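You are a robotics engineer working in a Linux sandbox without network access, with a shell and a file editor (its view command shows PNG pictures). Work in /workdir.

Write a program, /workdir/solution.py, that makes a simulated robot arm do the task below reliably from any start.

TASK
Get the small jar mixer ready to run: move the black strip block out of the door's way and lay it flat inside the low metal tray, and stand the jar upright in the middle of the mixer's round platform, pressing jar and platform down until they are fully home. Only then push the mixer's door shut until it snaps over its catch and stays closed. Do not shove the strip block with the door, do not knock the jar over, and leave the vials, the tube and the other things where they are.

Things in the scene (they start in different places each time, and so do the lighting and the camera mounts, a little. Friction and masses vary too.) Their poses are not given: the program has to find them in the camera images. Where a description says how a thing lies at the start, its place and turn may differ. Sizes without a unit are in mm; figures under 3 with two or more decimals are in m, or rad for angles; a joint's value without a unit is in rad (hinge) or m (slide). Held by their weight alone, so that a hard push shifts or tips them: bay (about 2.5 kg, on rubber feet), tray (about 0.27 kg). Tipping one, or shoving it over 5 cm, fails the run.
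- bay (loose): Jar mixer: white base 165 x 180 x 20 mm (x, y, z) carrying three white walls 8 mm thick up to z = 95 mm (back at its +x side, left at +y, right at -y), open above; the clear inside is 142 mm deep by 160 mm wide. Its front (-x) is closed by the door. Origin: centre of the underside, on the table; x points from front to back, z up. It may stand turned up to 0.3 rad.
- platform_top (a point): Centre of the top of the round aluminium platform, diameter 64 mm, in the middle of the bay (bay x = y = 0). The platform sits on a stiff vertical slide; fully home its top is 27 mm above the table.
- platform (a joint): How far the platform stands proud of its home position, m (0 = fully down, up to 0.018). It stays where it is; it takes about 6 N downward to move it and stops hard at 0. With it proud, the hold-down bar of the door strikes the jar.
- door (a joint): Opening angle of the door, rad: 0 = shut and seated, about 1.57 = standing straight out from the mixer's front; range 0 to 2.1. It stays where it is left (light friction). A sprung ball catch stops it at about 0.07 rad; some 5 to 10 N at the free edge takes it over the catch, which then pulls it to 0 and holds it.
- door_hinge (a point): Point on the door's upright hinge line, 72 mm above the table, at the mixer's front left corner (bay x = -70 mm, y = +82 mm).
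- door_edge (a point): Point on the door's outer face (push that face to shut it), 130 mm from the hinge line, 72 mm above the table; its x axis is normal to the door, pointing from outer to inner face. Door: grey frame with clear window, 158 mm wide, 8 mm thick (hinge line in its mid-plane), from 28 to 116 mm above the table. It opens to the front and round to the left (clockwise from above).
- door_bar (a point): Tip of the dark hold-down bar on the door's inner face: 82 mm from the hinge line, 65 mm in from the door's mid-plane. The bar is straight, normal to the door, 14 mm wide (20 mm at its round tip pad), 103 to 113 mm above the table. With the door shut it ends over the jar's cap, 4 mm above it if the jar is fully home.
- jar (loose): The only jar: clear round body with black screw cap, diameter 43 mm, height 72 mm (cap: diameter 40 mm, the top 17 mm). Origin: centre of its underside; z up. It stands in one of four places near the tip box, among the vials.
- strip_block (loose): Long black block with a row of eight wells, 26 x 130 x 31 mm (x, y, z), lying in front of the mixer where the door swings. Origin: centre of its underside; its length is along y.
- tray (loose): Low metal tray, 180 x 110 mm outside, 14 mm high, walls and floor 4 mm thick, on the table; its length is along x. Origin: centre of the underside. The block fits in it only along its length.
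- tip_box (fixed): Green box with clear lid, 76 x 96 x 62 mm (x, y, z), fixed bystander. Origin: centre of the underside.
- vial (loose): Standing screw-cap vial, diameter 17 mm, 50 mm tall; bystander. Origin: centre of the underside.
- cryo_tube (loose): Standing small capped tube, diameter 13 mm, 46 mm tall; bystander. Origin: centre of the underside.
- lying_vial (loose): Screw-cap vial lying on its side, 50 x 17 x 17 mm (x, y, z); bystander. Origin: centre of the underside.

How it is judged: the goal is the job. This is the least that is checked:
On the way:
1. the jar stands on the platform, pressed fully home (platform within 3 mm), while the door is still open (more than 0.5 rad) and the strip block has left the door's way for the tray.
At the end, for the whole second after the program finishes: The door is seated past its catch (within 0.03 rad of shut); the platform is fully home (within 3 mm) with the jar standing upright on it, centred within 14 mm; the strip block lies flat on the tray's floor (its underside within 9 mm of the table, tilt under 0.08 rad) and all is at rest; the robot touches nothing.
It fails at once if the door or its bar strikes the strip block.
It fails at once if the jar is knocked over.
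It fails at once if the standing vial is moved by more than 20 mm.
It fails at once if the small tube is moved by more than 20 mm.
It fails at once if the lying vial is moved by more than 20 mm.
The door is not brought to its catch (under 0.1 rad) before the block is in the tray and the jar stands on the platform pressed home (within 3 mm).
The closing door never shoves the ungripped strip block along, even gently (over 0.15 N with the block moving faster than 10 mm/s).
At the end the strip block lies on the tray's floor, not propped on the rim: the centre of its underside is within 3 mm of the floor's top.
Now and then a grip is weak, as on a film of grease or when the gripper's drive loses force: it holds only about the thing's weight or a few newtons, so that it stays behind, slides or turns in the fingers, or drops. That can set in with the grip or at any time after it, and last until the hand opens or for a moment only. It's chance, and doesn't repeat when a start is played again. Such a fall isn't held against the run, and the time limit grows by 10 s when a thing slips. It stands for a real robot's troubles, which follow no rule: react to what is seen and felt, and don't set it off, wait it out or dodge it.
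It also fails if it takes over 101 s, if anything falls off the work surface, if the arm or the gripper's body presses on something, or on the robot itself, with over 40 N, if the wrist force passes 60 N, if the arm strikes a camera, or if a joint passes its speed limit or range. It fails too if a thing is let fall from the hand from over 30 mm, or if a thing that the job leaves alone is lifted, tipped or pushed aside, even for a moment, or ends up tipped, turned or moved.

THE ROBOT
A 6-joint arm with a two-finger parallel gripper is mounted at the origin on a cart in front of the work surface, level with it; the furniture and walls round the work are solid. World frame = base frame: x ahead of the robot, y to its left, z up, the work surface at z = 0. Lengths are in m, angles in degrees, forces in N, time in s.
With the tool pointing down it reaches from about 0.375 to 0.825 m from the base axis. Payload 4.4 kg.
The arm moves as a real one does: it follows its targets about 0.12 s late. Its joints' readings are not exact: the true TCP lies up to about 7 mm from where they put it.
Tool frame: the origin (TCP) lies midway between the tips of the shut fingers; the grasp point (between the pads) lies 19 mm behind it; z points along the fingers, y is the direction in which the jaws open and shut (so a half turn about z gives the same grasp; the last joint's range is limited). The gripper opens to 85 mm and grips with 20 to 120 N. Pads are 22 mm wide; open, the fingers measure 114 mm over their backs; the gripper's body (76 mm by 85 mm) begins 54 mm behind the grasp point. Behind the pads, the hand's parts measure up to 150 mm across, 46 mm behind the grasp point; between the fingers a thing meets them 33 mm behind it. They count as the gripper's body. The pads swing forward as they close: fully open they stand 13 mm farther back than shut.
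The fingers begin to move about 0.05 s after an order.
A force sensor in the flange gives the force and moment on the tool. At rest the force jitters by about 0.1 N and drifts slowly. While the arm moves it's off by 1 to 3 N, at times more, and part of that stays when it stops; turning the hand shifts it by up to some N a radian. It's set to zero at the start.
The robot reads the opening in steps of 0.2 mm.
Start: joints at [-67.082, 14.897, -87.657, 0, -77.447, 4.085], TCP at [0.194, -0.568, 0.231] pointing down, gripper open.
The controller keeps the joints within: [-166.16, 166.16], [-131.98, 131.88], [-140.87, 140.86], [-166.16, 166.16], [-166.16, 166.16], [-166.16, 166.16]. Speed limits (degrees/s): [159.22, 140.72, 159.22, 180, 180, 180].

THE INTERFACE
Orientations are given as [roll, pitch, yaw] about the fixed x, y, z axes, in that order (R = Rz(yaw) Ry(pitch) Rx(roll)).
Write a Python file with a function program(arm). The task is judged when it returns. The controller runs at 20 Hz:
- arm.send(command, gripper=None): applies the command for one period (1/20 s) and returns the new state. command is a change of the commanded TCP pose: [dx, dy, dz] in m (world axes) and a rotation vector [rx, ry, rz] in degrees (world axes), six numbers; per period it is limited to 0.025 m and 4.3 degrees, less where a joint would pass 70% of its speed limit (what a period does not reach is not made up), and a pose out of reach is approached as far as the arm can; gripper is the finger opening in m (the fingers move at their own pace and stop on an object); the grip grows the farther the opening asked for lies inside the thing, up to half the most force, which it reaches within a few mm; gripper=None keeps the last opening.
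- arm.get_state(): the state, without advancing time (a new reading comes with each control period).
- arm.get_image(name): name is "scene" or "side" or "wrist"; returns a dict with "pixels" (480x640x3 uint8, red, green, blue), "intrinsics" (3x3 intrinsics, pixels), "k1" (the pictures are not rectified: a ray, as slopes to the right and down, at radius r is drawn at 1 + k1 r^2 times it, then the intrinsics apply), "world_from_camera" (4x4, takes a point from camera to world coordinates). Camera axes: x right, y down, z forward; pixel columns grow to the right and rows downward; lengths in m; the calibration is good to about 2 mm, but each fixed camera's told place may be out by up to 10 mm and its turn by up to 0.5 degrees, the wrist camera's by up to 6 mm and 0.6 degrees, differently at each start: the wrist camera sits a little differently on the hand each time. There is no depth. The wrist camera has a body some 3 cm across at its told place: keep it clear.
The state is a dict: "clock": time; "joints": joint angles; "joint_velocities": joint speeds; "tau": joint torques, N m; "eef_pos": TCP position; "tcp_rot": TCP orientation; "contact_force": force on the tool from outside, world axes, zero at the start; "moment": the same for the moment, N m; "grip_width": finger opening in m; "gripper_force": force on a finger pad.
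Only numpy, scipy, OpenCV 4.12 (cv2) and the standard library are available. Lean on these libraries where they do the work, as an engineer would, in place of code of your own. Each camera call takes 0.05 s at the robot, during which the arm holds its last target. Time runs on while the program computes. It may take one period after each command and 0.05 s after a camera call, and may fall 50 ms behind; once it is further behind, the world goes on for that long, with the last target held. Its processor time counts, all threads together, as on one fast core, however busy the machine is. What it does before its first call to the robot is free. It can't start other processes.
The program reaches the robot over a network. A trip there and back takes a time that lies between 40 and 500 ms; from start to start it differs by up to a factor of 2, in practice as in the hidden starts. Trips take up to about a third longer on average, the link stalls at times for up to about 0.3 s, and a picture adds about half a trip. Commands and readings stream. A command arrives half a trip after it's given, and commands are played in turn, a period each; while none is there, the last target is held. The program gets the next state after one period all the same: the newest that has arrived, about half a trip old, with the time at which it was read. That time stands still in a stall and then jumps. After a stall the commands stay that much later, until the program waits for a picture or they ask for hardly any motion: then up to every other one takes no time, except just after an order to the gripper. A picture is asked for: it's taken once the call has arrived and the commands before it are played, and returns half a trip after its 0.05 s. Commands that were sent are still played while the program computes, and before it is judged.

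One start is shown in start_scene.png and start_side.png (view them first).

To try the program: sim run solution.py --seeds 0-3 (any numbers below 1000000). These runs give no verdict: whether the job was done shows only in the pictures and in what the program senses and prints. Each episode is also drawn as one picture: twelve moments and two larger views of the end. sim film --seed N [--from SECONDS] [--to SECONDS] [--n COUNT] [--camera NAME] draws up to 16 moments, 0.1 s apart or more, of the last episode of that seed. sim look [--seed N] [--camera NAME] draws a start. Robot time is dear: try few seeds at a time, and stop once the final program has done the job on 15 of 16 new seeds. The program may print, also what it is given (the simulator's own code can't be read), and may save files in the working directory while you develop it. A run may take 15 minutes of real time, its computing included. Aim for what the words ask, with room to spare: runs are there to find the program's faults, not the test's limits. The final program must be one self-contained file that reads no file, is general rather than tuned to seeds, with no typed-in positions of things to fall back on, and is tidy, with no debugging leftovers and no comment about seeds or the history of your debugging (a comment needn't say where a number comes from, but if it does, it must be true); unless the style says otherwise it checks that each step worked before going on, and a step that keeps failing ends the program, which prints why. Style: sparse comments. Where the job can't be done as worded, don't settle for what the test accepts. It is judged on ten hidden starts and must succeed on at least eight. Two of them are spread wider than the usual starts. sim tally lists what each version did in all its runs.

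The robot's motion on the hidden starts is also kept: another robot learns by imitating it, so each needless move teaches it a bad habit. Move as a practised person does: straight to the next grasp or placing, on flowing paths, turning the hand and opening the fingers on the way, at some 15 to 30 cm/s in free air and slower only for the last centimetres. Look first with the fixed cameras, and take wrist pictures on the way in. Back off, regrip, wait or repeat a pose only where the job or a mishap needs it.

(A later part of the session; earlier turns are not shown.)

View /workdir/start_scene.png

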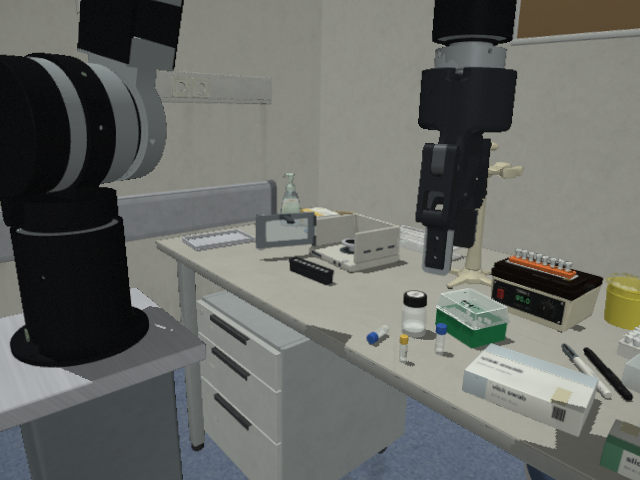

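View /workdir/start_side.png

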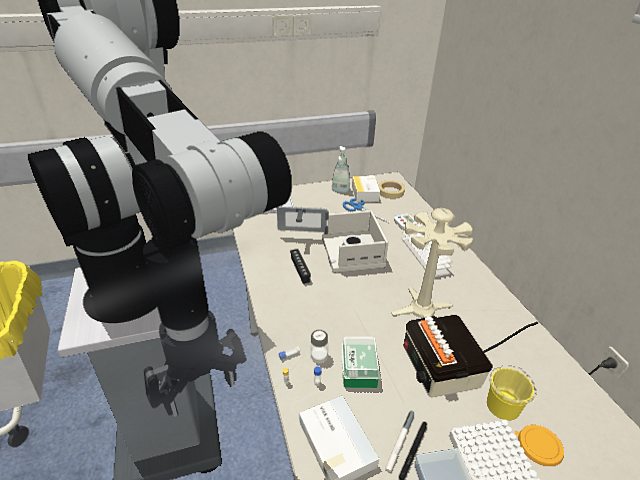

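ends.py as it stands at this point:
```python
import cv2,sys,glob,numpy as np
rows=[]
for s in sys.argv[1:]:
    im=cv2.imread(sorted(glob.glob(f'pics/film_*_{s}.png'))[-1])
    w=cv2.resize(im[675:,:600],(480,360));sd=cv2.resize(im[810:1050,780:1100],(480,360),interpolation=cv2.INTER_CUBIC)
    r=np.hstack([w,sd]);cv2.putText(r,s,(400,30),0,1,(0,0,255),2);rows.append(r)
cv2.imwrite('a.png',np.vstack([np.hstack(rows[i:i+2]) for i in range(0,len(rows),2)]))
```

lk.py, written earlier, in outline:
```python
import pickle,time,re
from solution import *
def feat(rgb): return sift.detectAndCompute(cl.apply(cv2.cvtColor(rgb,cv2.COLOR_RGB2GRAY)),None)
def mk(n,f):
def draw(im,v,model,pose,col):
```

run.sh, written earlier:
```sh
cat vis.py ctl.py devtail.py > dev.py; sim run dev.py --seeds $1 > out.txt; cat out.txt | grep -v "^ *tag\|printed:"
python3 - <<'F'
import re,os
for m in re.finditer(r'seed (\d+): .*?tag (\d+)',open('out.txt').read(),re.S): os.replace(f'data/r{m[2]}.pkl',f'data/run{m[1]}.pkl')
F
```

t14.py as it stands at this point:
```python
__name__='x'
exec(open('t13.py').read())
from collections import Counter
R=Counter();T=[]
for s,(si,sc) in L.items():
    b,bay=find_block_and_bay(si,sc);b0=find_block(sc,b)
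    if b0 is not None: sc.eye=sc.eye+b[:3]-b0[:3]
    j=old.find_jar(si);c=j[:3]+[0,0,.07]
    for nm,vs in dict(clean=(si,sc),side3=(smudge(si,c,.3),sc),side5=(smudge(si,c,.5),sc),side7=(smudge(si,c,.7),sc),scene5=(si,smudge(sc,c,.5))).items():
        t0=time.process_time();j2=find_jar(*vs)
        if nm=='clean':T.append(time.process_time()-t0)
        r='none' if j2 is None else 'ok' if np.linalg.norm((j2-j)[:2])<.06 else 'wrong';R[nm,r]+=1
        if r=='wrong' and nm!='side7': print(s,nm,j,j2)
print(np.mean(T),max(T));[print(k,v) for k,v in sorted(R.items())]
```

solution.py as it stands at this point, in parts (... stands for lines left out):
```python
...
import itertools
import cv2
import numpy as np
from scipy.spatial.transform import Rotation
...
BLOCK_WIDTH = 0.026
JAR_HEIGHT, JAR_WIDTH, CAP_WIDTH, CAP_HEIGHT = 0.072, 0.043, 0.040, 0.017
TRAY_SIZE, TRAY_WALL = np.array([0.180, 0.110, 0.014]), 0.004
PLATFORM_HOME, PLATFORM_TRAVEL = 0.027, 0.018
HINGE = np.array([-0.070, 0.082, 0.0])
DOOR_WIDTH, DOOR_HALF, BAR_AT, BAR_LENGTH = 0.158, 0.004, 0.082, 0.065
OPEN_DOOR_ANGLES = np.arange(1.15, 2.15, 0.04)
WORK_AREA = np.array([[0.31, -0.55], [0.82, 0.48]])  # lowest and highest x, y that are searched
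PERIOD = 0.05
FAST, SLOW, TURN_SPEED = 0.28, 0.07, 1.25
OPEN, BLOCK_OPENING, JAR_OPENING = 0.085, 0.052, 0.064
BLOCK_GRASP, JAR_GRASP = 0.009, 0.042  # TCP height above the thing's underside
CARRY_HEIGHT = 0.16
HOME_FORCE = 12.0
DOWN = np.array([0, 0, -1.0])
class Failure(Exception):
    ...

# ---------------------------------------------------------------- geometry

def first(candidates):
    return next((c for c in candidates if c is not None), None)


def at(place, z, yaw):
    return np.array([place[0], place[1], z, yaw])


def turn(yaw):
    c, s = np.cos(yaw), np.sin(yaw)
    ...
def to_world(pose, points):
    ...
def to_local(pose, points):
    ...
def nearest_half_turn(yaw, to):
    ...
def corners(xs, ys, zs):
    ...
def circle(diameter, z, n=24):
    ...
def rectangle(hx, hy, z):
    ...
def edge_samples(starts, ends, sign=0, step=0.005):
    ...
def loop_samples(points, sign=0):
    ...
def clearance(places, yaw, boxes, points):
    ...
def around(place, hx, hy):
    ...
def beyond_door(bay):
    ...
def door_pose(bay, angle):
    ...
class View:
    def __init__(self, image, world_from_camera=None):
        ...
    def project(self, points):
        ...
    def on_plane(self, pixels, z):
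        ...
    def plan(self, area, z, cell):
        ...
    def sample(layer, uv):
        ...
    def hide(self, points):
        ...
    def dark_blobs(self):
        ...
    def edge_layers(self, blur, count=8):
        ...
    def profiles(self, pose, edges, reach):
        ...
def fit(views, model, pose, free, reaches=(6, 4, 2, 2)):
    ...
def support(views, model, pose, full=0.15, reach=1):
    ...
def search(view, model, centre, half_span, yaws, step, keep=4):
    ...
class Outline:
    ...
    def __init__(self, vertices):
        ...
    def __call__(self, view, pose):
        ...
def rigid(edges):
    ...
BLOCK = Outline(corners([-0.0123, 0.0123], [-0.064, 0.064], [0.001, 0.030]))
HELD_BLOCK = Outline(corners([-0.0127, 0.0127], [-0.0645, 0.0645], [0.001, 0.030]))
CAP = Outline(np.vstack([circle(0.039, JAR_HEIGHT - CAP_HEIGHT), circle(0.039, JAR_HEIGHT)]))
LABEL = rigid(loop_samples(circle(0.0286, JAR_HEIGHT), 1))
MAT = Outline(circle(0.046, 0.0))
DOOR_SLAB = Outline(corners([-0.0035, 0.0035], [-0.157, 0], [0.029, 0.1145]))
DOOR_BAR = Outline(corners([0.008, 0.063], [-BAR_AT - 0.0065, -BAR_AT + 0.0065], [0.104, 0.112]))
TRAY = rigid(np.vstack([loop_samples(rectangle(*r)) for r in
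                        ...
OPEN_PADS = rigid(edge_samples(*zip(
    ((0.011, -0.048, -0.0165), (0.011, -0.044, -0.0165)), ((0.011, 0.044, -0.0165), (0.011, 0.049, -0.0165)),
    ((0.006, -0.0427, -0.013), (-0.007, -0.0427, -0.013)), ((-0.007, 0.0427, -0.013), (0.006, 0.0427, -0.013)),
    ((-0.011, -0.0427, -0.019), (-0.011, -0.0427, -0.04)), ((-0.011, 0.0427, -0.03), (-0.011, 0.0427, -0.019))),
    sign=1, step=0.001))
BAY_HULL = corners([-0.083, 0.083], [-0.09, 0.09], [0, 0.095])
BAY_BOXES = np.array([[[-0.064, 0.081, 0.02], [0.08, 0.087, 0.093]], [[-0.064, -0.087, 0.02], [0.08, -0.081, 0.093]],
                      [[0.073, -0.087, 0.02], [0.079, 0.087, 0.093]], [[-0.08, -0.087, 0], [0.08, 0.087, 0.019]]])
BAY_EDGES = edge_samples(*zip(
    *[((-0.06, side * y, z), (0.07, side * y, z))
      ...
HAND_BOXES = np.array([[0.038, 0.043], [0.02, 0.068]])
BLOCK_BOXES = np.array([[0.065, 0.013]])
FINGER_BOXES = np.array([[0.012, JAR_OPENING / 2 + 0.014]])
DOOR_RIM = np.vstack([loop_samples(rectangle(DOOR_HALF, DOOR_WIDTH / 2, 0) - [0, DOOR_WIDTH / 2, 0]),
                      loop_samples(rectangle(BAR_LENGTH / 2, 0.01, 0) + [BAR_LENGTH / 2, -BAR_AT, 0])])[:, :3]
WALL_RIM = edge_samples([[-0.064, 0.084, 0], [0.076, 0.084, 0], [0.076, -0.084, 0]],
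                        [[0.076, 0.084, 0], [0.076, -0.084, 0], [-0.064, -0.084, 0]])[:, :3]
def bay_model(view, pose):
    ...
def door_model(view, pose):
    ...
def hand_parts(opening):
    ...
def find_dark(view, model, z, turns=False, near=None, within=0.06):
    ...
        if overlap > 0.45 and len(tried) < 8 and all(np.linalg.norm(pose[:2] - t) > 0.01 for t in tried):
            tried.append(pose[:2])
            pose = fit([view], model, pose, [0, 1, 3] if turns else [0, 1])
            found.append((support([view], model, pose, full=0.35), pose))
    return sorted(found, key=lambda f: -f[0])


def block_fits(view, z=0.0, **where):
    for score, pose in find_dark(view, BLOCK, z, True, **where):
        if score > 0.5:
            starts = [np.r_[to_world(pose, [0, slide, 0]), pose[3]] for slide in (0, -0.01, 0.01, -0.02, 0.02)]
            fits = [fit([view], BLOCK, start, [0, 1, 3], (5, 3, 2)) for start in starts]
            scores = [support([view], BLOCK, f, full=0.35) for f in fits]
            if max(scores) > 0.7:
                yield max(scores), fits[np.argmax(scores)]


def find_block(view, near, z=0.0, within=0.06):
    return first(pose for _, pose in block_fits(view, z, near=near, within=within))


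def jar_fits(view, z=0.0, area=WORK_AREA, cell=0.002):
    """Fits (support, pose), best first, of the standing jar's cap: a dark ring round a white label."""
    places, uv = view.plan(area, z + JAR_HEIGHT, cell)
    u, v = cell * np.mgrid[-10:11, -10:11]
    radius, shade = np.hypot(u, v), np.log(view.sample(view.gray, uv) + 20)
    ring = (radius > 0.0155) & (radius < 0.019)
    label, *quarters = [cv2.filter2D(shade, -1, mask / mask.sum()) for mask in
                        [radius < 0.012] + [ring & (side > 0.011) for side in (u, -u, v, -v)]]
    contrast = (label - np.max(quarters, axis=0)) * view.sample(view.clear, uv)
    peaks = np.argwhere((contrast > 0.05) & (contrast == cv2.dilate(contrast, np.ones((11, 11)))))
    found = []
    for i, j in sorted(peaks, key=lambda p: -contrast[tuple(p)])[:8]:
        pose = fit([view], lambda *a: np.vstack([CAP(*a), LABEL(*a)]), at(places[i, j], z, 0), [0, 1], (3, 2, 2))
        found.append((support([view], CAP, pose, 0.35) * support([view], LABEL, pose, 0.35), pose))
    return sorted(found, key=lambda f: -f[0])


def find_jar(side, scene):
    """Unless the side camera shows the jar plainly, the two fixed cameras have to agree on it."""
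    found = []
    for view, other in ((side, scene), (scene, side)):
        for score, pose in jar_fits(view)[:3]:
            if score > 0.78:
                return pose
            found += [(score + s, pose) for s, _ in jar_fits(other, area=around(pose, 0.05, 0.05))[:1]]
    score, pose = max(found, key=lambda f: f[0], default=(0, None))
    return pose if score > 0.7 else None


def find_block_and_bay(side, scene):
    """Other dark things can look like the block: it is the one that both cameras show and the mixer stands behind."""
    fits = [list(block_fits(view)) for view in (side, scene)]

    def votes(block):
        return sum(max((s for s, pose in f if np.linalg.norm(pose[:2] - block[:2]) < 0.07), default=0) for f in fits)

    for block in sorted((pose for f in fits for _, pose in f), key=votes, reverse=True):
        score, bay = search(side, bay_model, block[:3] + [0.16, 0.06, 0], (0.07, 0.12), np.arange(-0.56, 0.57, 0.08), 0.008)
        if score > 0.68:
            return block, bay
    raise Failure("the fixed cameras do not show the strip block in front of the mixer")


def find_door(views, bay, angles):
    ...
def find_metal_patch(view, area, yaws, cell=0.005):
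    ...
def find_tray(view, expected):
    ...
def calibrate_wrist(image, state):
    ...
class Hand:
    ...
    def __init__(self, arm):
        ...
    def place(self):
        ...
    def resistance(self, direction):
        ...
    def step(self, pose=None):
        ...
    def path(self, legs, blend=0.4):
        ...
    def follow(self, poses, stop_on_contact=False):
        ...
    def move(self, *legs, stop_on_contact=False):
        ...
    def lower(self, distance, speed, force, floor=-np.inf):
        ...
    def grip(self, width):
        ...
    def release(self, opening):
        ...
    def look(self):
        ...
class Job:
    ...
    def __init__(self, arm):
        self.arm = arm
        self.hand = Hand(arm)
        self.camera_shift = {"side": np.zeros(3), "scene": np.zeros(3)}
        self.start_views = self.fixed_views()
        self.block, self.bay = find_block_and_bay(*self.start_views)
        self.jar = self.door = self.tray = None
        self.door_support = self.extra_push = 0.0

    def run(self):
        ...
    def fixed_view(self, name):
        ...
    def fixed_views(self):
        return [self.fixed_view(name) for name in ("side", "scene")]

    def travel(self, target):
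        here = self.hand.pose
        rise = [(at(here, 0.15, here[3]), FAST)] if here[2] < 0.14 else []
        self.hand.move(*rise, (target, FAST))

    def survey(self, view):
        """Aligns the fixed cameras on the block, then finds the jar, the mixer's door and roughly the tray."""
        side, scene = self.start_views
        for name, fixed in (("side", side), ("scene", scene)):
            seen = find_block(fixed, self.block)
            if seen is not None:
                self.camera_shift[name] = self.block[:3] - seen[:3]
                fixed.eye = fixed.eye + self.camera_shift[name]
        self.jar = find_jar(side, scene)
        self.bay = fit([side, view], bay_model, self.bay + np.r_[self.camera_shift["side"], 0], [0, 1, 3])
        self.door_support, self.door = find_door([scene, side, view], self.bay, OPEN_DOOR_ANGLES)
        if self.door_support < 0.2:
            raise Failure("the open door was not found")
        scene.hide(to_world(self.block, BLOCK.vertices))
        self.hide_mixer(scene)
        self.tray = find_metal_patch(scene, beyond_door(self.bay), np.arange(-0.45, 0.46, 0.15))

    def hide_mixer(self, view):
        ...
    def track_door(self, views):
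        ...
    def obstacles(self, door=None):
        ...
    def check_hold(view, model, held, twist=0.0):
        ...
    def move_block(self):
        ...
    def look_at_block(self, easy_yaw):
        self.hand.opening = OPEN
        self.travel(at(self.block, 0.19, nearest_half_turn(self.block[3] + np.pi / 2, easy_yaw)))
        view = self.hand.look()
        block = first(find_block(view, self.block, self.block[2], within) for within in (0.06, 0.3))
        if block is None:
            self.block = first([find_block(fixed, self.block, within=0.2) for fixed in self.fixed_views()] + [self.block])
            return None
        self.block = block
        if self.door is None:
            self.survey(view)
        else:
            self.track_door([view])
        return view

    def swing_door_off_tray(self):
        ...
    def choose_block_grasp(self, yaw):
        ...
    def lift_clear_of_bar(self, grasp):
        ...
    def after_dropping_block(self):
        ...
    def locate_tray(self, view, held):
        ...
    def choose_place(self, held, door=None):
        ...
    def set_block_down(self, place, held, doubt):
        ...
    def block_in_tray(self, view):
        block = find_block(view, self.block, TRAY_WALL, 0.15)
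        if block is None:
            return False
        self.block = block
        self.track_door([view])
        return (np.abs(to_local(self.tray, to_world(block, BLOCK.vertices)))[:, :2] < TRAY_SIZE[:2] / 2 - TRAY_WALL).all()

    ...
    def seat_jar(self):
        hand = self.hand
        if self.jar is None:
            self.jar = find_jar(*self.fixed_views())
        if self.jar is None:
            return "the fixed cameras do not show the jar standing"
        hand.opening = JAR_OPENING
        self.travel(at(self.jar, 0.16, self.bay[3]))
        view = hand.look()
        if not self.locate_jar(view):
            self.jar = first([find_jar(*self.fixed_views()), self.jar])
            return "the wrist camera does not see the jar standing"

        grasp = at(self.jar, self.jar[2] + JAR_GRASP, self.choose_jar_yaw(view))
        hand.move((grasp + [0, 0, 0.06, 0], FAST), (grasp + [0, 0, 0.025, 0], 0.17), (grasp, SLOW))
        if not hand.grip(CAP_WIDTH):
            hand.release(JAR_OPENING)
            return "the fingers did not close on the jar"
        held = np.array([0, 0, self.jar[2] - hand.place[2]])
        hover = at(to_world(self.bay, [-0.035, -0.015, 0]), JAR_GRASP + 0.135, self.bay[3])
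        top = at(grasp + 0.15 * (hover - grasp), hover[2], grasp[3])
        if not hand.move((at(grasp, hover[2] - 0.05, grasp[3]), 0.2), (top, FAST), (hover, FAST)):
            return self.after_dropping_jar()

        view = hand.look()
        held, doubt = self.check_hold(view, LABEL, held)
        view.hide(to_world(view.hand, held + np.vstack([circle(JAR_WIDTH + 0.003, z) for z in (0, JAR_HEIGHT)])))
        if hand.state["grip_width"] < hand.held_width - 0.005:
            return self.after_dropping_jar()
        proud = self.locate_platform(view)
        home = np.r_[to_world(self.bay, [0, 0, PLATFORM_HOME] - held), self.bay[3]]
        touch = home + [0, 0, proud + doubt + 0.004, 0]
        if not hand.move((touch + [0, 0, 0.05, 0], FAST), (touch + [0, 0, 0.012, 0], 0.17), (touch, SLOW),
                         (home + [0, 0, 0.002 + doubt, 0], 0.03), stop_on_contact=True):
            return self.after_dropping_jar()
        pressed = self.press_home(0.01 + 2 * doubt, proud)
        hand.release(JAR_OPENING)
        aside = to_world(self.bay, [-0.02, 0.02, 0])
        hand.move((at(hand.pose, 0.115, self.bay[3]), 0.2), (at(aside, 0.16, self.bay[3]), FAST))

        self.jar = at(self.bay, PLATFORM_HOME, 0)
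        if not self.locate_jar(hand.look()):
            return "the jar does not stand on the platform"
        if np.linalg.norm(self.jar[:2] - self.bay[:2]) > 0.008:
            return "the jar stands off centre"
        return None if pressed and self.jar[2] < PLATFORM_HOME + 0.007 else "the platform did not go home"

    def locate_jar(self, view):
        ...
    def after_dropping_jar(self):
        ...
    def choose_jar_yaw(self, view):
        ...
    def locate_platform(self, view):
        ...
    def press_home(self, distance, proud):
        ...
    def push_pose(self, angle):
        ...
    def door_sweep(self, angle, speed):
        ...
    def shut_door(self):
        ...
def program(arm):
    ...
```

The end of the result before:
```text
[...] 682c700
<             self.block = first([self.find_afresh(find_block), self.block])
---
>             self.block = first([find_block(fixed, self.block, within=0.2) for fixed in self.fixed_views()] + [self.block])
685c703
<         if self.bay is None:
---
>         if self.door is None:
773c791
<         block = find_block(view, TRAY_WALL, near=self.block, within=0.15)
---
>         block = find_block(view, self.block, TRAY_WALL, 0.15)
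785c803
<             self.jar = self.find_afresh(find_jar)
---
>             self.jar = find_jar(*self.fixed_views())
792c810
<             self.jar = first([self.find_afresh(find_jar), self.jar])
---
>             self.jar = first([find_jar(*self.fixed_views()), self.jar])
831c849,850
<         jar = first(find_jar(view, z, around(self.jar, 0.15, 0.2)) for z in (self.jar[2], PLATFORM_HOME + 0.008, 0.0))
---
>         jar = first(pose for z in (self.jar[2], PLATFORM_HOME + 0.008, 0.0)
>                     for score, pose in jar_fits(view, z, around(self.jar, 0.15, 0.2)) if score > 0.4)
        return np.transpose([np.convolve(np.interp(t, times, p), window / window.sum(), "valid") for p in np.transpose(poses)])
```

```bash
cd /workdir && sim run solution.py --seeds 215,300-304 | grep -v "printed:\|drawn"; python3 ends.py 215 300 301 302 303 304
```

View /workdir/a.png

```text
seed 215: ran (31.79 s, 0.54 s of it while the program computed)
  peaks (forces smoothed over 0.04 s; joint_speed as a share of its limit): {'wrist_N': 20.26, 'joint_speed': 0.3}
    Done: block in the tray, jar pressed home, door shut.
seed 300: ran (28.92 s, 0.62 s of it while the program computed)
  peaks (forces smoothed over 0.04 s; joint_speed as a share of its limit): {'wrist_N': 24.24, 'joint_speed': 0.35}
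    Done: block in the tray, jar pressed home, door shut.
seed 301: ran (5.26 s, 0.29 s of it while the program computed)
  peaks (forces smoothed over 0.04 s; joint_speed as a share of its limit): {'wrist_N': 1.2, 'joint_speed': 0.19}
    Stopped: the block lies too near the mixer to be gripped
seed 302: ran (28.43 s, 0.69 s of it while the program computed)
  peaks (forces smoothed over 0.04 s; joint_speed as a share of its limit): {'wrist_N': 23.56, 'joint_speed': 0.25}
    Done: block in the tray, jar pressed home, door shut.
seed 303: ran (30.88 s, 0.49 s of it while the program computed)
  peaks (forces smoothed over 0.04 s; joint_speed as a share of its limit): {'wrist_N': 25.0, 'joint_speed': 0.29}
    Done: block in the tray, jar pressed home, door shut.
seed 304: ran (28.83 s, 0.62 s of it while the program computed)
  peaks (forces smoothed over 0.04 s; joint_speed as a share of its limit): {'wrist_N': 25.07, 'joint_speed': 0.29}
    Done: block in the tray, jar pressed home, door shut.
6 run
```

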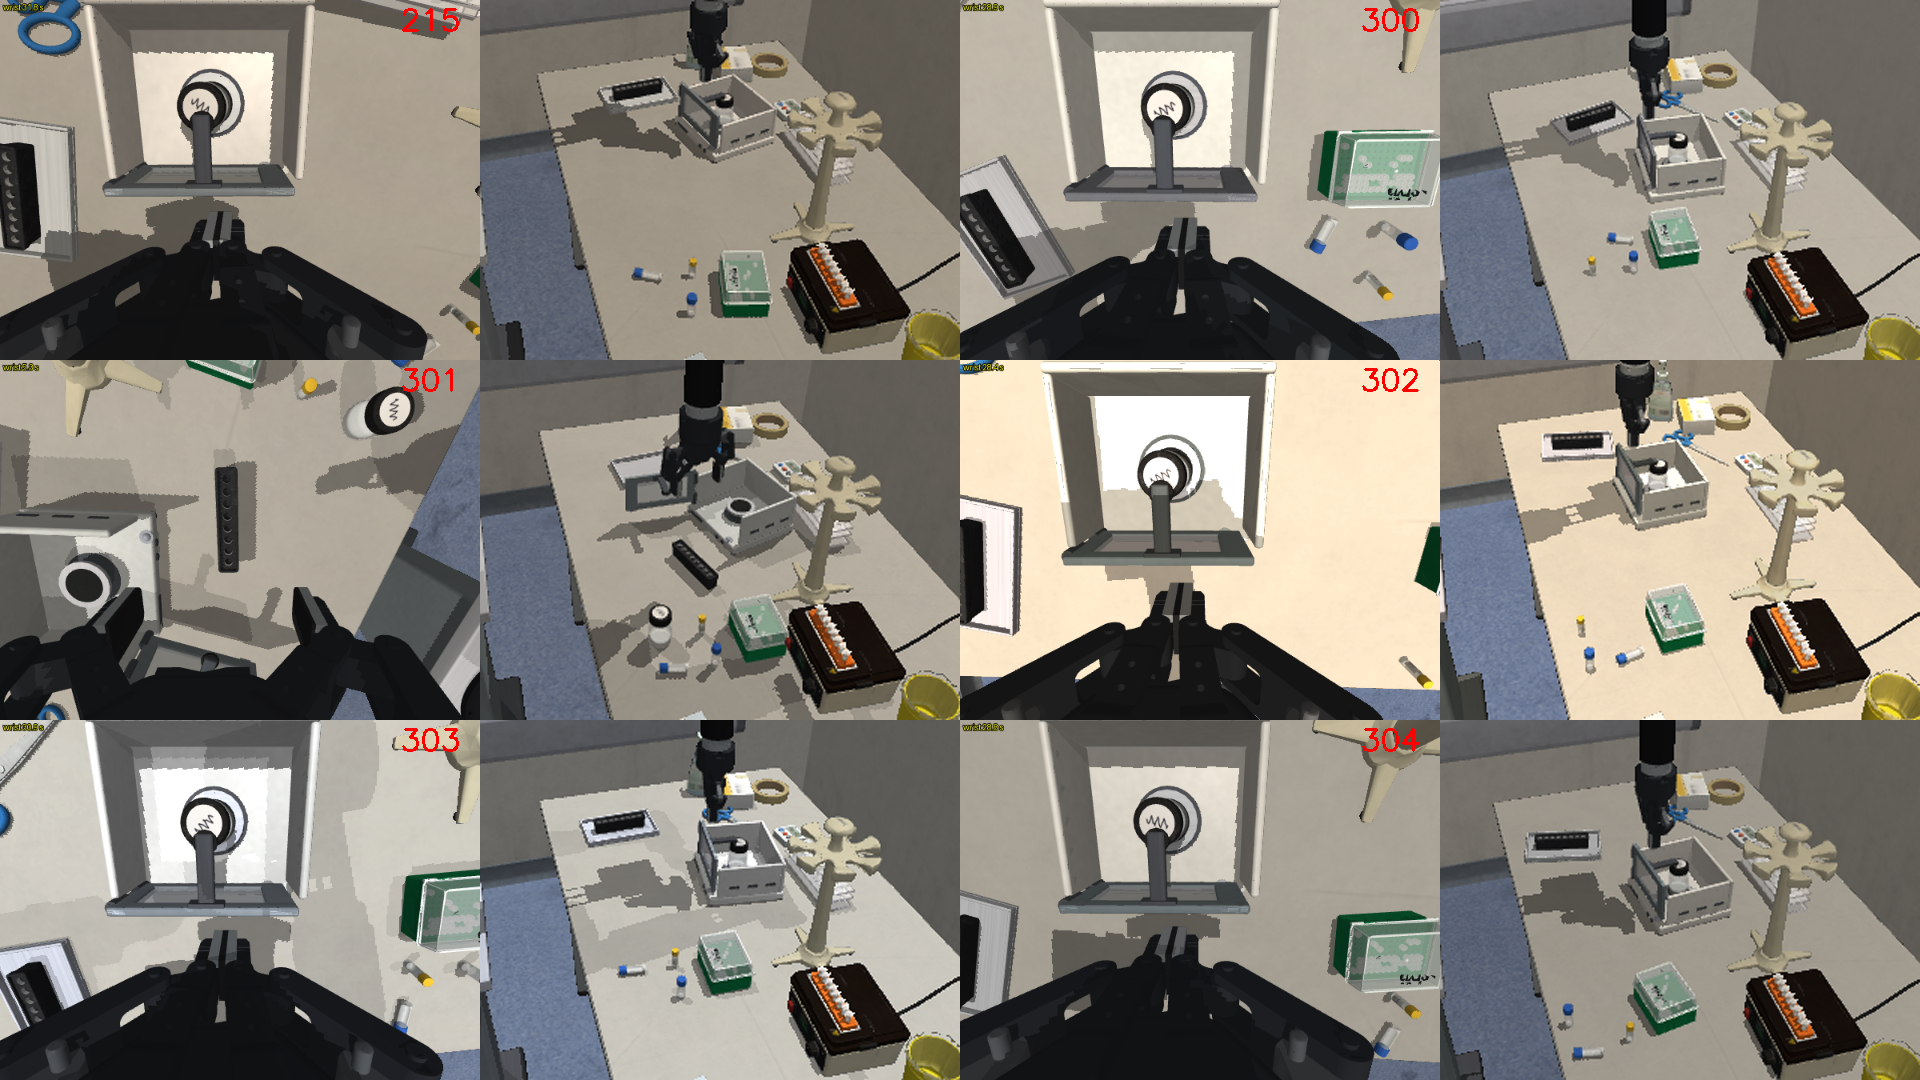

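```bash
cd /workdir && bash run.sh 301; cat > t17.py <<'E'
from lk import *
ims=pickle.load(open('data/run301.pkl','rb'))[0]
print([i['name'] for i in ims])
si,sc=View(ims[1]),View(ims[2]);b,bay=find_block_and_bay(si,sc);print(b,bay,list(block_fits(si)),list(block_fits(sc)))
w=View(ims[3]);print([(q,p) for q,p in find_dark(w,BLOCK,0.,True)],list(block_fits(w)))
t=[]
for v in (si,sc,w):
    im=v.rgb[...,::-1].copy();draw(im,v,BLOCK,b,(0,0,255));draw(im,v,bay_model,bay,(0,255,0));t.append(im)
cv2.imwrite('a.png',np.hstack(t))
E
python3 t17.py
```

View /workdir/a.png

```text
seed 301: ran (5.87 s, 0.74 s of it while the program computed)
  peaks : {'wrist_N': 1.26, 'joint_speed': 0.19}
    . survey (([ 0.7094, -0.0204,  0.    ,  0.2422]), (1.83), 0.82, ([0.565 , 0.2396, 0.    , 0.3   ]))
    Stopped: the block lies too near the mixer to be gripped
seed 301 drawn, picture: /workdir/pics/film_57_301.png
1 run
['wrist', 'side', 'scene', 'wrist']
[ 0.559 -0.141  0.    -2.846] [ 0.708 -0.022  0.     0.254] [(np.float64(1.0), array([ 0.559, -0.141,  0.   , -2.846])), (np.float64(1.0), array([ 0.559, -0.141,  0.   , -2.846])), (np.float64(0.7189712524414062), array([ 0.662, -0.437,  0.   , -0.245]))] [(np.float64(0.7410820231718176), array([ 0.561, -0.18 ,  0.   , -0.192])), (np.float64(0.7439062455121208), array([ 0.561, -0.18 ,  0.   , -0.19 ]))]
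[(np.float64(0.6793626336490407), array([ 0.564, -0.144,  0.   , -2.831])), (np.float64(0.23801284677842083), array([ 0.705, -0.026,  0.   , -2.095])), (np.float64(0.16133593110477223), array([ 0.544, -0.156,  0.   , -2.654])), (np.float64(0.13214046771709737), array([ 0.374, -0.275,  0.   , -0.496])), (np.float64(0.12614933325319874), array([ 0.565, -0.301,  0.   , -1.242]))] []
```

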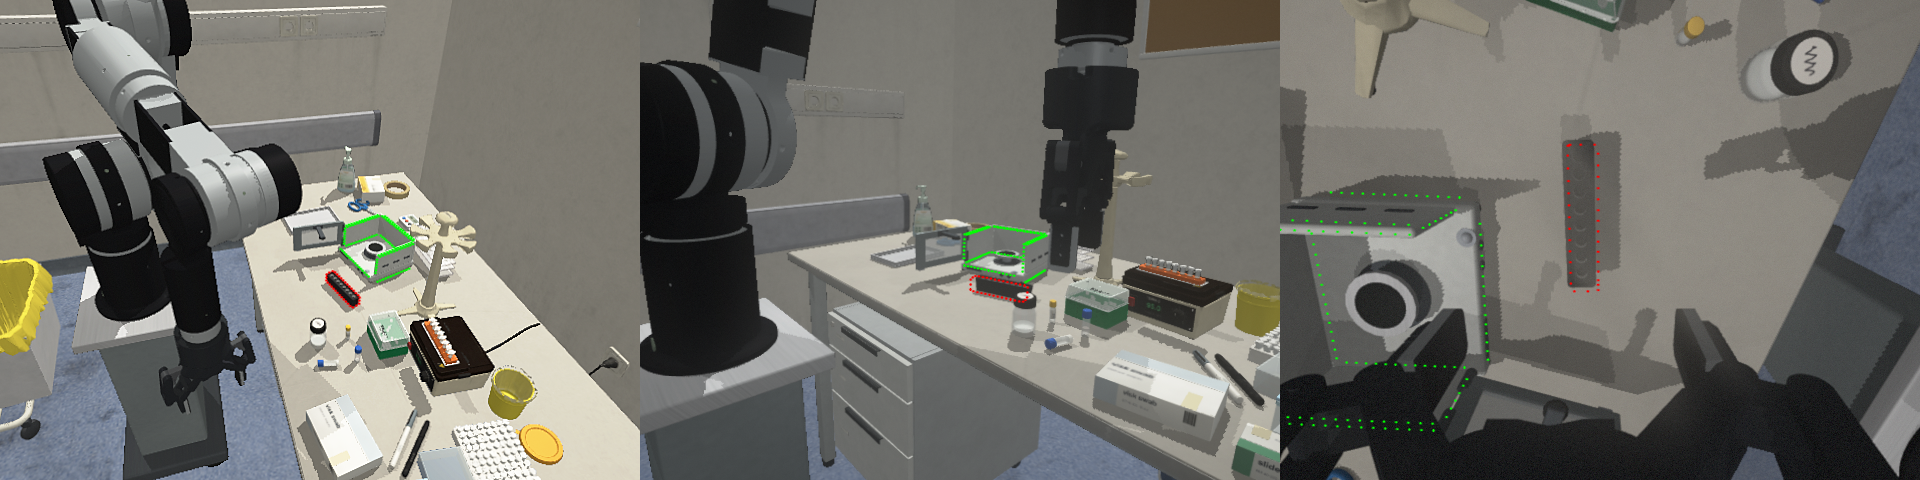

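```bash
cd /workdir && cat > t18.py <<'E'
import cv2,pickle,glob,numpy as np
np.set_printoptions(precision=2,suppress=True,linewidth=200)
for f in sorted(glob.glob('data/run*.pkl')):
    s=f[8:-4];ims=[i for i in pickle.load(open(f,'rb'))[0] if i['name']=='wrist']
    film=max(glob.glob(f'pics/film_*_{s}.png'),key=lambda p:int(p.split('_')[1]))
    c=cv2.resize(cv2.imread(film)[675:,:600],(640,480));c=cv2.cvtColor(c,cv2.COLOR_BGR2GRAY).astype(np.float32)
    r=cv2.cvtColor(ims[-1]['pixels'],cv2.COLOR_RGB2GRAY).astype(np.float32)
    flat=(cv2.dilate(c,np.ones((13,13)))-cv2.erode(c,np.ones((13,13)))<14)
    out=[]
    for lo,hi in ((0,25),(25,50),(50,90),(90,130),(130,180),(180,250)):
        m=flat&(c>=lo)&(c<hi);out.append('%3.0f>%3.0f'%(np.median(c[m]),np.median(r[m])) if m.sum()>30 else '   -   ')
    print(s.rjust(3),out,np.percentile(cv2.blur(r,(3,3)),[1,5,50,95]))
    if s=='301': cv2.imwrite('a.png',np.hstack([c,r,(r-c)*2+128]))
E
python3 t18.py
```

View /workdir/a.png

```text
 10 [' 20> 23', ' 36> 33', ' 59> 53', '101> 83', '165>130', '214>169'] [ 19.33  21.22 125.56 167.67]
100 [' 17> 24', ' 29> 32', ' 86> 72', '119> 90', '163>120', '202>142'] [ 18.    21.67 138.   169.67]
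103 [' 17> 21', ' 26> 27', ' 75> 72', '127>102', '130>103', '216>163'] [ 17.11  19.22 155.44 184.  ]
 11 [' 19> 25', ' 26> 28', ' 83> 73', '110> 95', '173>142', '235>195'] [ 20.89  24.89 130.89 168.22]
118 [' 18> 24', ' 34> 35', ' 86> 78', '126>114', '157>141', '205>176'] [ 20.33  22.22 154.67 182.56]
 12 [' 19> 22', ' 27> 27', ' 85> 70', '121> 99', '156>127', '200>158'] [ 18.22  20.44 153.33 200.22]
124 [' 17> 21', ' 36> 33', ' 79> 68', ' 91> 78', '176>139', '225>179'] [ 17.67  19.67 136.44 179.33]
 13 [' 18> 28', ' 36> 42', ' 86> 86', '101> 96', '169>152', '210>189'] [ 22.78  25.   146.67 178.  ]
136 [' 19> 20', ' 27> 26', ' 82> 65', '113> 80', '139> 97', '220>143'] [ 15.67  17.78 139.56 167.44]
 14 [' 18> 26', ' 37> 37', ' 82> 75', ' 92> 85', '167>141', '214>177'] [ 19.78  22.78 105.11 161.22]
 15 [' 20> 23', ' 26> 26', ' 83> 62', '102> 73', '147> 95', '229>142'] [ 16.67  20.78 138.   157.67]
 16 [' 18> 24', ' 31> 31', ' 87> 64', ' 96> 67', '137> 93', '217>139'] [ 17.22  20.89 136.44 163.33]
 17 [' 19> 22', ' 34> 29', ' 87> 71', '110> 90', '146>115', '189>147'] [ 18.22  20.67 142.44 193.56]
301 [' 19> 26', ' 31> 32', ' 84> 72', '111> 94', '172>138', '208>164'] [ 20.    23.44 109.33 142.33]
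  5 [' 16> 22', ' 33> 32', ' 75> 68', ' 97> 84', '134>115', '226>185'] [ 18.    19.78 151.11 208.44]
  6 [' 21> 17', ' 29> 24', ' 86> 54', ' 94> 59', '155> 96', '225>133'] [ 14.89  16.89 128.   152.  ]
  7 [' 17> 18', ' 34> 30', ' 82> 61', ' 98> 78', '140>104', '207>145'] [ 15.33  17.   137.33 176.78]
  8 [' 19> 20', ' 26> 25', ' 81> 63', '112> 85', '137>105', '223>162'] [ 16.78  19.   157.   184.56]
  9 [' 18> 23', ' 35> 30', ' 83> 70', '116> 85', '134> 99', '210>142'] [ 17.11  20.56 134.56 170.56]
[ WARN:0@0.972] global loadsave.cpp:1063 imwrite_ Unsupported depth image for selected encoder is fallbacked to CV_8U.
```

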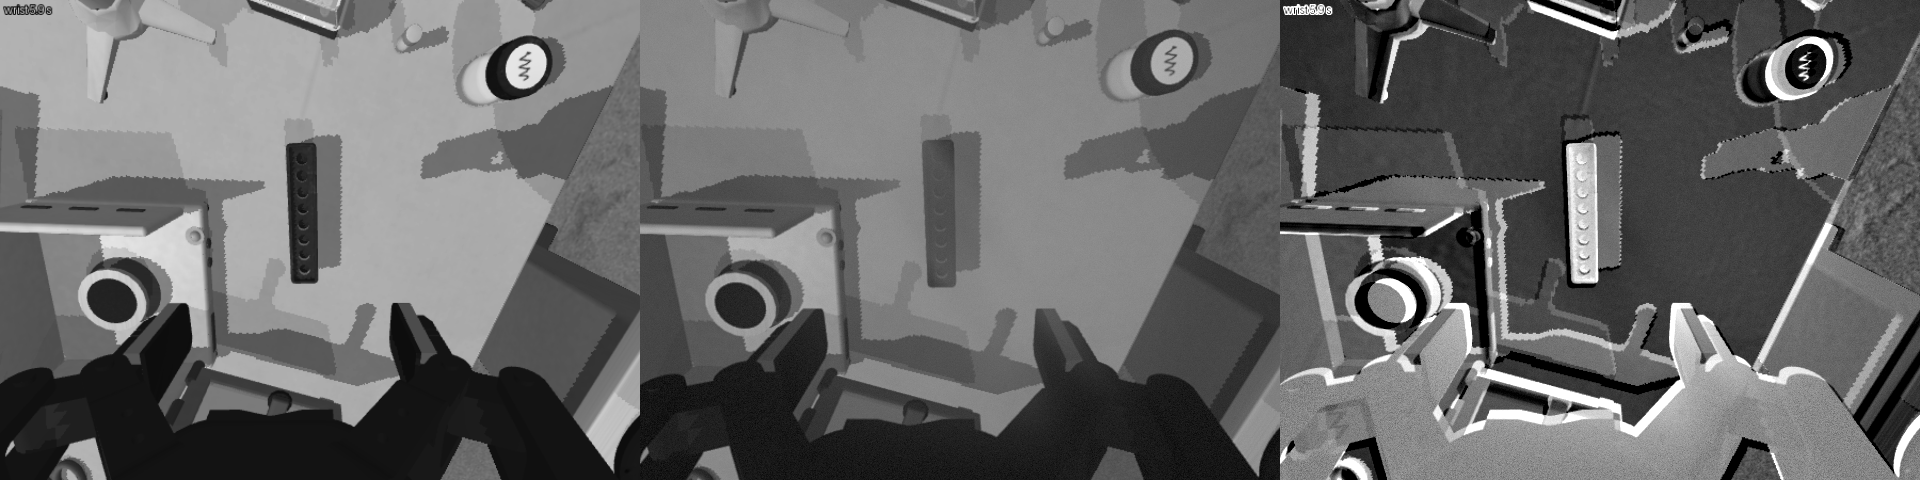

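```bash
cd /workdir && python3 - <<'E'
s=open('solution.py').read()
def rep(a,b):
    global s
    assert s.count(a)==1,a
    s=s.replace(a,b)
i,j=s.index('def block_fits'),s.index('def jar_fits')
s=s[:i]+'''def block_fits(view, least, z=0.0, **where):
    """Fits (support, pose) of the block with at least this support."""
    for score, pose in find_dark(view, BLOCK, z, True, **where):
        if score > least - 0.2:
            starts = [np.r_[to_world(pose, [0, slide, 0]), pose[3]] for slide in (0, -0.01, 0.01, -0.02, 0.02)]
            fits = [fit([view], BLOCK, start, [0, 1, 3], (5, 3, 2)) for start in starts]
            scores = [support([view], BLOCK, f, full=0.35) for f in fits]
            if max(scores) > least:
                yield max(scores), fits[np.argmax(scores)]


def find_block(view, expected, least):
    """The farther from where it is expected, the more plainly the block has to show."""
    found = [(score - 2 * np.linalg.norm(pose[:2] - expected[:2]), pose)
             for score, pose in block_fits(view, least, expected[2], near=expected, within=(1 - least) / 2)]
    return best(found, least)


'''+s[j:]
rep('''def at(place''','''def best(found, least):
    """The pose of the best (score, pose), if it scores enough."""
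    score, pose = max(found, key=lambda f: f[0], default=(0, None))
    return pose if score > least else None


def at(place''')
rep('''    score, pose = max(found, key=lambda f: f[0], default=(0, None))
    return pose if score > 0.7 else None
''','''    return best(found, 0.7)
''')
rep("list(block_fits(view))","list(block_fits(view, 0.7))")
rep("find_block(fixed, self.block)","find_block(fixed, self.block, 0.7)")
rep("first(find_block(view, self.block, self.block[2], within) for within in (0.06, 0.3))","find_block(view, self.block, 0.35)")
rep("find_block(fixed, self.block, within=0.2)","find_block(fixed, at(self.block, 0, 0), 0.45)")
rep("find_block(view, self.block, TRAY_WALL, 0.15)","find_block(view, at(self.block, TRAY_WALL, 0), 0.35)")
open('solution.py','w').write(s)
E
cat > t15.py <<'E'
import pickle,glob,io,contextlib,sys,numpy as np,cv2,solution as S
from collections import Counter
from multiprocessing import Pool
np.set_printoptions(precision=4,suppress=True,linewidth=200)
class End(Exception): pass
class Arm:
    def __init__(s,ims,s0,sm): s.ims=list(ims);s.st=s0;s.sm=sm;s.all=ims;s.n=0
    def get_state(s): return s.st
    def get_image(s,n):
        k=[j for j,i in enumerate(s.ims) if i['name']==n]
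        if not k:
            if n=='side' and sys._getframe(2).f_code.co_name=='shut_door': return [i for i in s.all if i['name']==n][0]
            raise End('asks %s after wrist %d'%(n,s.n))
        i=dict(s.ims.pop(k[0]));s.st=i['state'];s.n+=n=='wrist'
        if n=='wrist' and s.sm:
            x,y,al,r=s.sm;yy,xx=np.mgrid[:480,:640];m=np.exp(-((xx-x)**2+(yy-y)**2)/(2*r*r))[...,None]
            im=i['pixels'].astype(np.float32)
            i['pixels']=(im*(1-al*m)+al*m*cv2.GaussianBlur(im,(0,0),35)).astype(np.uint8)
        return i
def follow(s,poses,stop_on_contact=False):
    if len(poses): s.pose=poses[-1];s.state=dict(s.state,eef_pos=s.pose[:3]);TR.append(s.pose.copy())
    return True
def grip(s,w): s.held_width=w;return True
def release(s,o): s.held_width=None
S.Hand.follow=follow;S.Hand.grip=grip;S.Hand.release=release;S.Hand.lower=lambda *a:True;S.Hand.step=lambda *a:None
def go(ims,s0,sm):
    global TR;TR=[];o=io.StringIO()
    with contextlib.redirect_stdout(o):
        try: S.program(Arm(ims,s0,sm))
        except End as e: print(e)
    return o.getvalue().strip().replace('\n',' / '),np.array(TR)
def one(f):
    ims,log,s0=pickle.load(open(f,'rb'));o,tr=go(ims,s0,None);out=[f'{f} {len(ims)} {o}'];R=Counter()
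    if o.startswith('Done'):
      for x,y in ((260,130),(320,200),(270,270),(330,300),(200,220),(400,300)):
        o2,tr2=go(ims,s0,(x,y,float(sys.argv[1]),70))
        if o2!=o: out.append(f'    {x} {y} {o2[:160]}');R['fail']+=1
        else:
            d=np.abs(tr2-tr)[:,:3].max(1)*(tr[:,2]<.1) if tr.shape==tr2.shape else np.ones(1);R['ok']+=1
            if d.max()>.003: out.append(f'    {x} {y} dev {d.round(3)}')
    return '\n'.join(out),R
T=Counter()
for o,R in Pool().map(one,sorted(glob.glob('data/run*.pkl'))): print(o);T+=R
print(T)
E
python3 t15.py 0.5
```

```text
data/run10.pkl 10 Done: block in the tray, jar pressed home, door shut.
data/run100.pkl 12 Done: block in the tray, jar pressed home, door shut.
    320 200 asks scene after wrist 3
    330 300 dev [0.    0.    0.    0.    0.    0.    0.016 0.    0.    0.    0.    0.    0.    0.    0.    0.   ]
    400 300 dev [0.    0.    0.    0.    0.    0.    0.005 0.    0.    0.    0.    0.    0.    0.001 0.    0.   ]
data/run103.pkl 10 Done: block in the tray, jar pressed home, door shut.
data/run11.pkl 10 Done: block in the tray, jar pressed home, door shut.
data/run118.pkl 10 Done: block in the tray, jar pressed home, door shut.
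data/run12.pkl 11 Trying to lay the strip block in the tray: the block does not lie flat in the tray / Stopped: the tray was not found
data/run124.pkl 10 Done: block in the tray, jar pressed home, door shut.
data/run13.pkl 10 Done: block in the tray, jar pressed home, door shut.
data/run136.pkl 15 asks wrist after wrist 7
data/run14.pkl 11 Done: block in the tray, jar pressed home, door shut.
    320 200 asks side after wrist 2
data/run15.pkl 10 Done: block in the tray, jar pressed home, door shut.
data/run16.pkl 10 Done: block in the tray, jar pressed home, door shut.
data/run17.pkl 10 Done: block in the tray, jar pressed home, door shut.
data/run301.pkl 4 asks wrist after wrist 2
data/run5.pkl 10 Trying to shut the door: it still stands 0.037 rad open / asks wrist after wrist 8
data/run6.pkl 11 Done: block in the tray, jar pressed home, door shut.
data/run7.pkl 10 Done: block in the tray, jar pressed home, door shut.
data/run8.pkl 10 Done: block in the tray, jar pressed home, door shut.
data/run9.pkl 10 Done: block in the tray, jar pressed home, door shut.
    260 130 dev [0.    0.    0.    0.004 0.    0.    0.    0.    0.    0.    0.    0.    0.   ]
    320 200 dev [0.    0.    0.    0.004 0.    0.    0.    0.    0.    0.    0.    0.    0.   ]
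    330 300 dev [0.    0.    0.    0.004 0.    0.    0.    0.    0.    0.    0.    0.    0.   ]
    400 300 dev [0.    0.    0.    0.004 0.    0.    0.    0.    0.    0.    0.    0.    0.   ]
Counter({'ok': 88, 'fail': 2})
```

```bash
cd /workdir && python3 - <<'E'
s=open('solution.py').read()
def rep(a,b):
    global s
    assert s.count(a)==1,a
    s=s.replace(a,b)
rep('''        self.door_support = self.extra_push = 0.0
''','''        self.door_support = self.extra_push = 0.0
        self.missed = False
''')
rep('''    def survey(self, view):''','''    def look_over(self, target):
        """After a miss it looks from a little aside, as a smudge on the lens may have hidden the thing."""
        self.travel(target + [0, 0.07 * self.missed, 0, 0])
        return self.hand.look()

    def survey(self, view):''')
rep('''        self.travel(at(self.block, 0.19, nearest_half_turn(self.block[3] + np.pi / 2, easy_yaw)))
        view = self.hand.look()
        block = find_block(view, self.block, 0.35)
        if block is None:
''','''        view = self.look_over(at(self.block, 0.19, nearest_half_turn(self.block[3] + np.pi / 2, easy_yaw)))
        block = find_block(view, self.block, 0.35)
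        self.missed = block is None
        if self.missed:
''')
rep('''        self.travel(at(self.jar, 0.16, self.bay[3]))
        view = hand.look()
        if not self.locate_jar(view):
''','''        view = self.look_over(at(self.jar, 0.16, self.bay[3]))
        self.missed = not self.locate_jar(view)
        if self.missed:
''')
open('solution.py','w').write(s)
E
sed -i 's/b0=find_block(sc,b)/b0=find_block(sc,b,.7)/' t14.py; python3 t14.py | tail -12; python3 t15.py 0.35 | grep -v "Done"; sim run solution.py --seeds 301,400-404 | grep -v "printed:\|drawn"; python3 ends.py 301 400 401 402 403 404
```

View /workdir/a.png

```text
0.0729089760999999 0.181132508999994
('clean', 'ok') 100
('scene5', 'ok') 100
('side3', 'none') 2
('side3', 'ok') 93
('side3', 'wrong') 5
('side5', 'none') 2
('side5', 'ok') 91
('side5', 'wrong') 7
('side7', 'none') 4
('side7', 'ok') 81
('side7', 'wrong') 15
    320 200 Trying to lay the strip block in the tray: the block does not lie flat in the tray / asks scene after wrist 6
    330 300 dev [0.    0.    0.    0.    0.    0.    0.005 0.    0.    0.    0.    0.    0.    0.001 0.    0.   ]
data/run12.pkl 11 Trying to lay the strip block in the tray: the block does not lie flat in the tray / Stopped: the tray was not found
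data/run136.pkl 15 asks wrist after wrist 7
data/run301.pkl 4 asks wrist after wrist 2
data/run5.pkl 10 Trying to shut the door: it still stands 0.037 rad open / asks wrist after wrist 8
    260 130 dev [1.]
    260 130 dev [0.    0.    0.    0.004 0.    0.    0.    0.    0.    0.    0.    0.    0.   ]
    320 200 dev [0.    0.    0.    0.004 0.    0.    0.    0.    0.    0.    0.    0.    0.   ]
    400 300 dev [0.    0.    0.    0.004 0.    0.    0.    0.    0.    0.    0.    0.    0.   ]
Counter({'ok': 89, 'fail': 1})
seed 301: ran (30.98 s, 0.65 s of it while the program computed)
  peaks (forces smoothed over 0.04 s; joint_speed as a share of its limit): {'wrist_N': 32.08, 'joint_speed': 0.3}
    Done: block in the tray, jar pressed home, door shut.
seed 400: ran (28.82 s, 0.61 s of it while the program computed)
  peaks (forces smoothed over 0.04 s; joint_speed as a share of its limit): {'wrist_N': 26.38, 'joint_speed': 0.26}
    Done: block in the tray, jar pressed home, door shut.
seed 401: ran (30.52 s, 0.58 s of it while the program computed)
  peaks (forces smoothed over 0.04 s; joint_speed as a share of its limit): {'wrist_N': 30.92, 'joint_speed': 0.29}
    Done: block in the tray, jar pressed home, door shut.
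seed 402: ran (28.62 s, 0.7 s of it while the program computed)
  peaks (forces smoothed over 0.04 s; joint_speed as a share of its limit): {'wrist_N': 23.5, 'joint_speed': 0.28}
    Done: block in the tray, jar pressed home, door shut.
seed 403: ran (28.95 s, 0.78 s of it while the program computed)
  peaks (forces smoothed over 0.04 s; joint_speed as a share of its limit): {'wrist_N': 25.52, 'joint_speed': 0.32}
    Done: block in the tray, jar pressed home, door shut.
seed 404: ran (30.05 s, 0.69 s of it while the program computed)
  peaks (forces smoothed over 0.04 s; joint_speed as a share of its limit): {'wrist_N': 28.88, 'joint_speed': 0.27}
    Done: block in the tray, jar pressed home, door shut.
6 run
```

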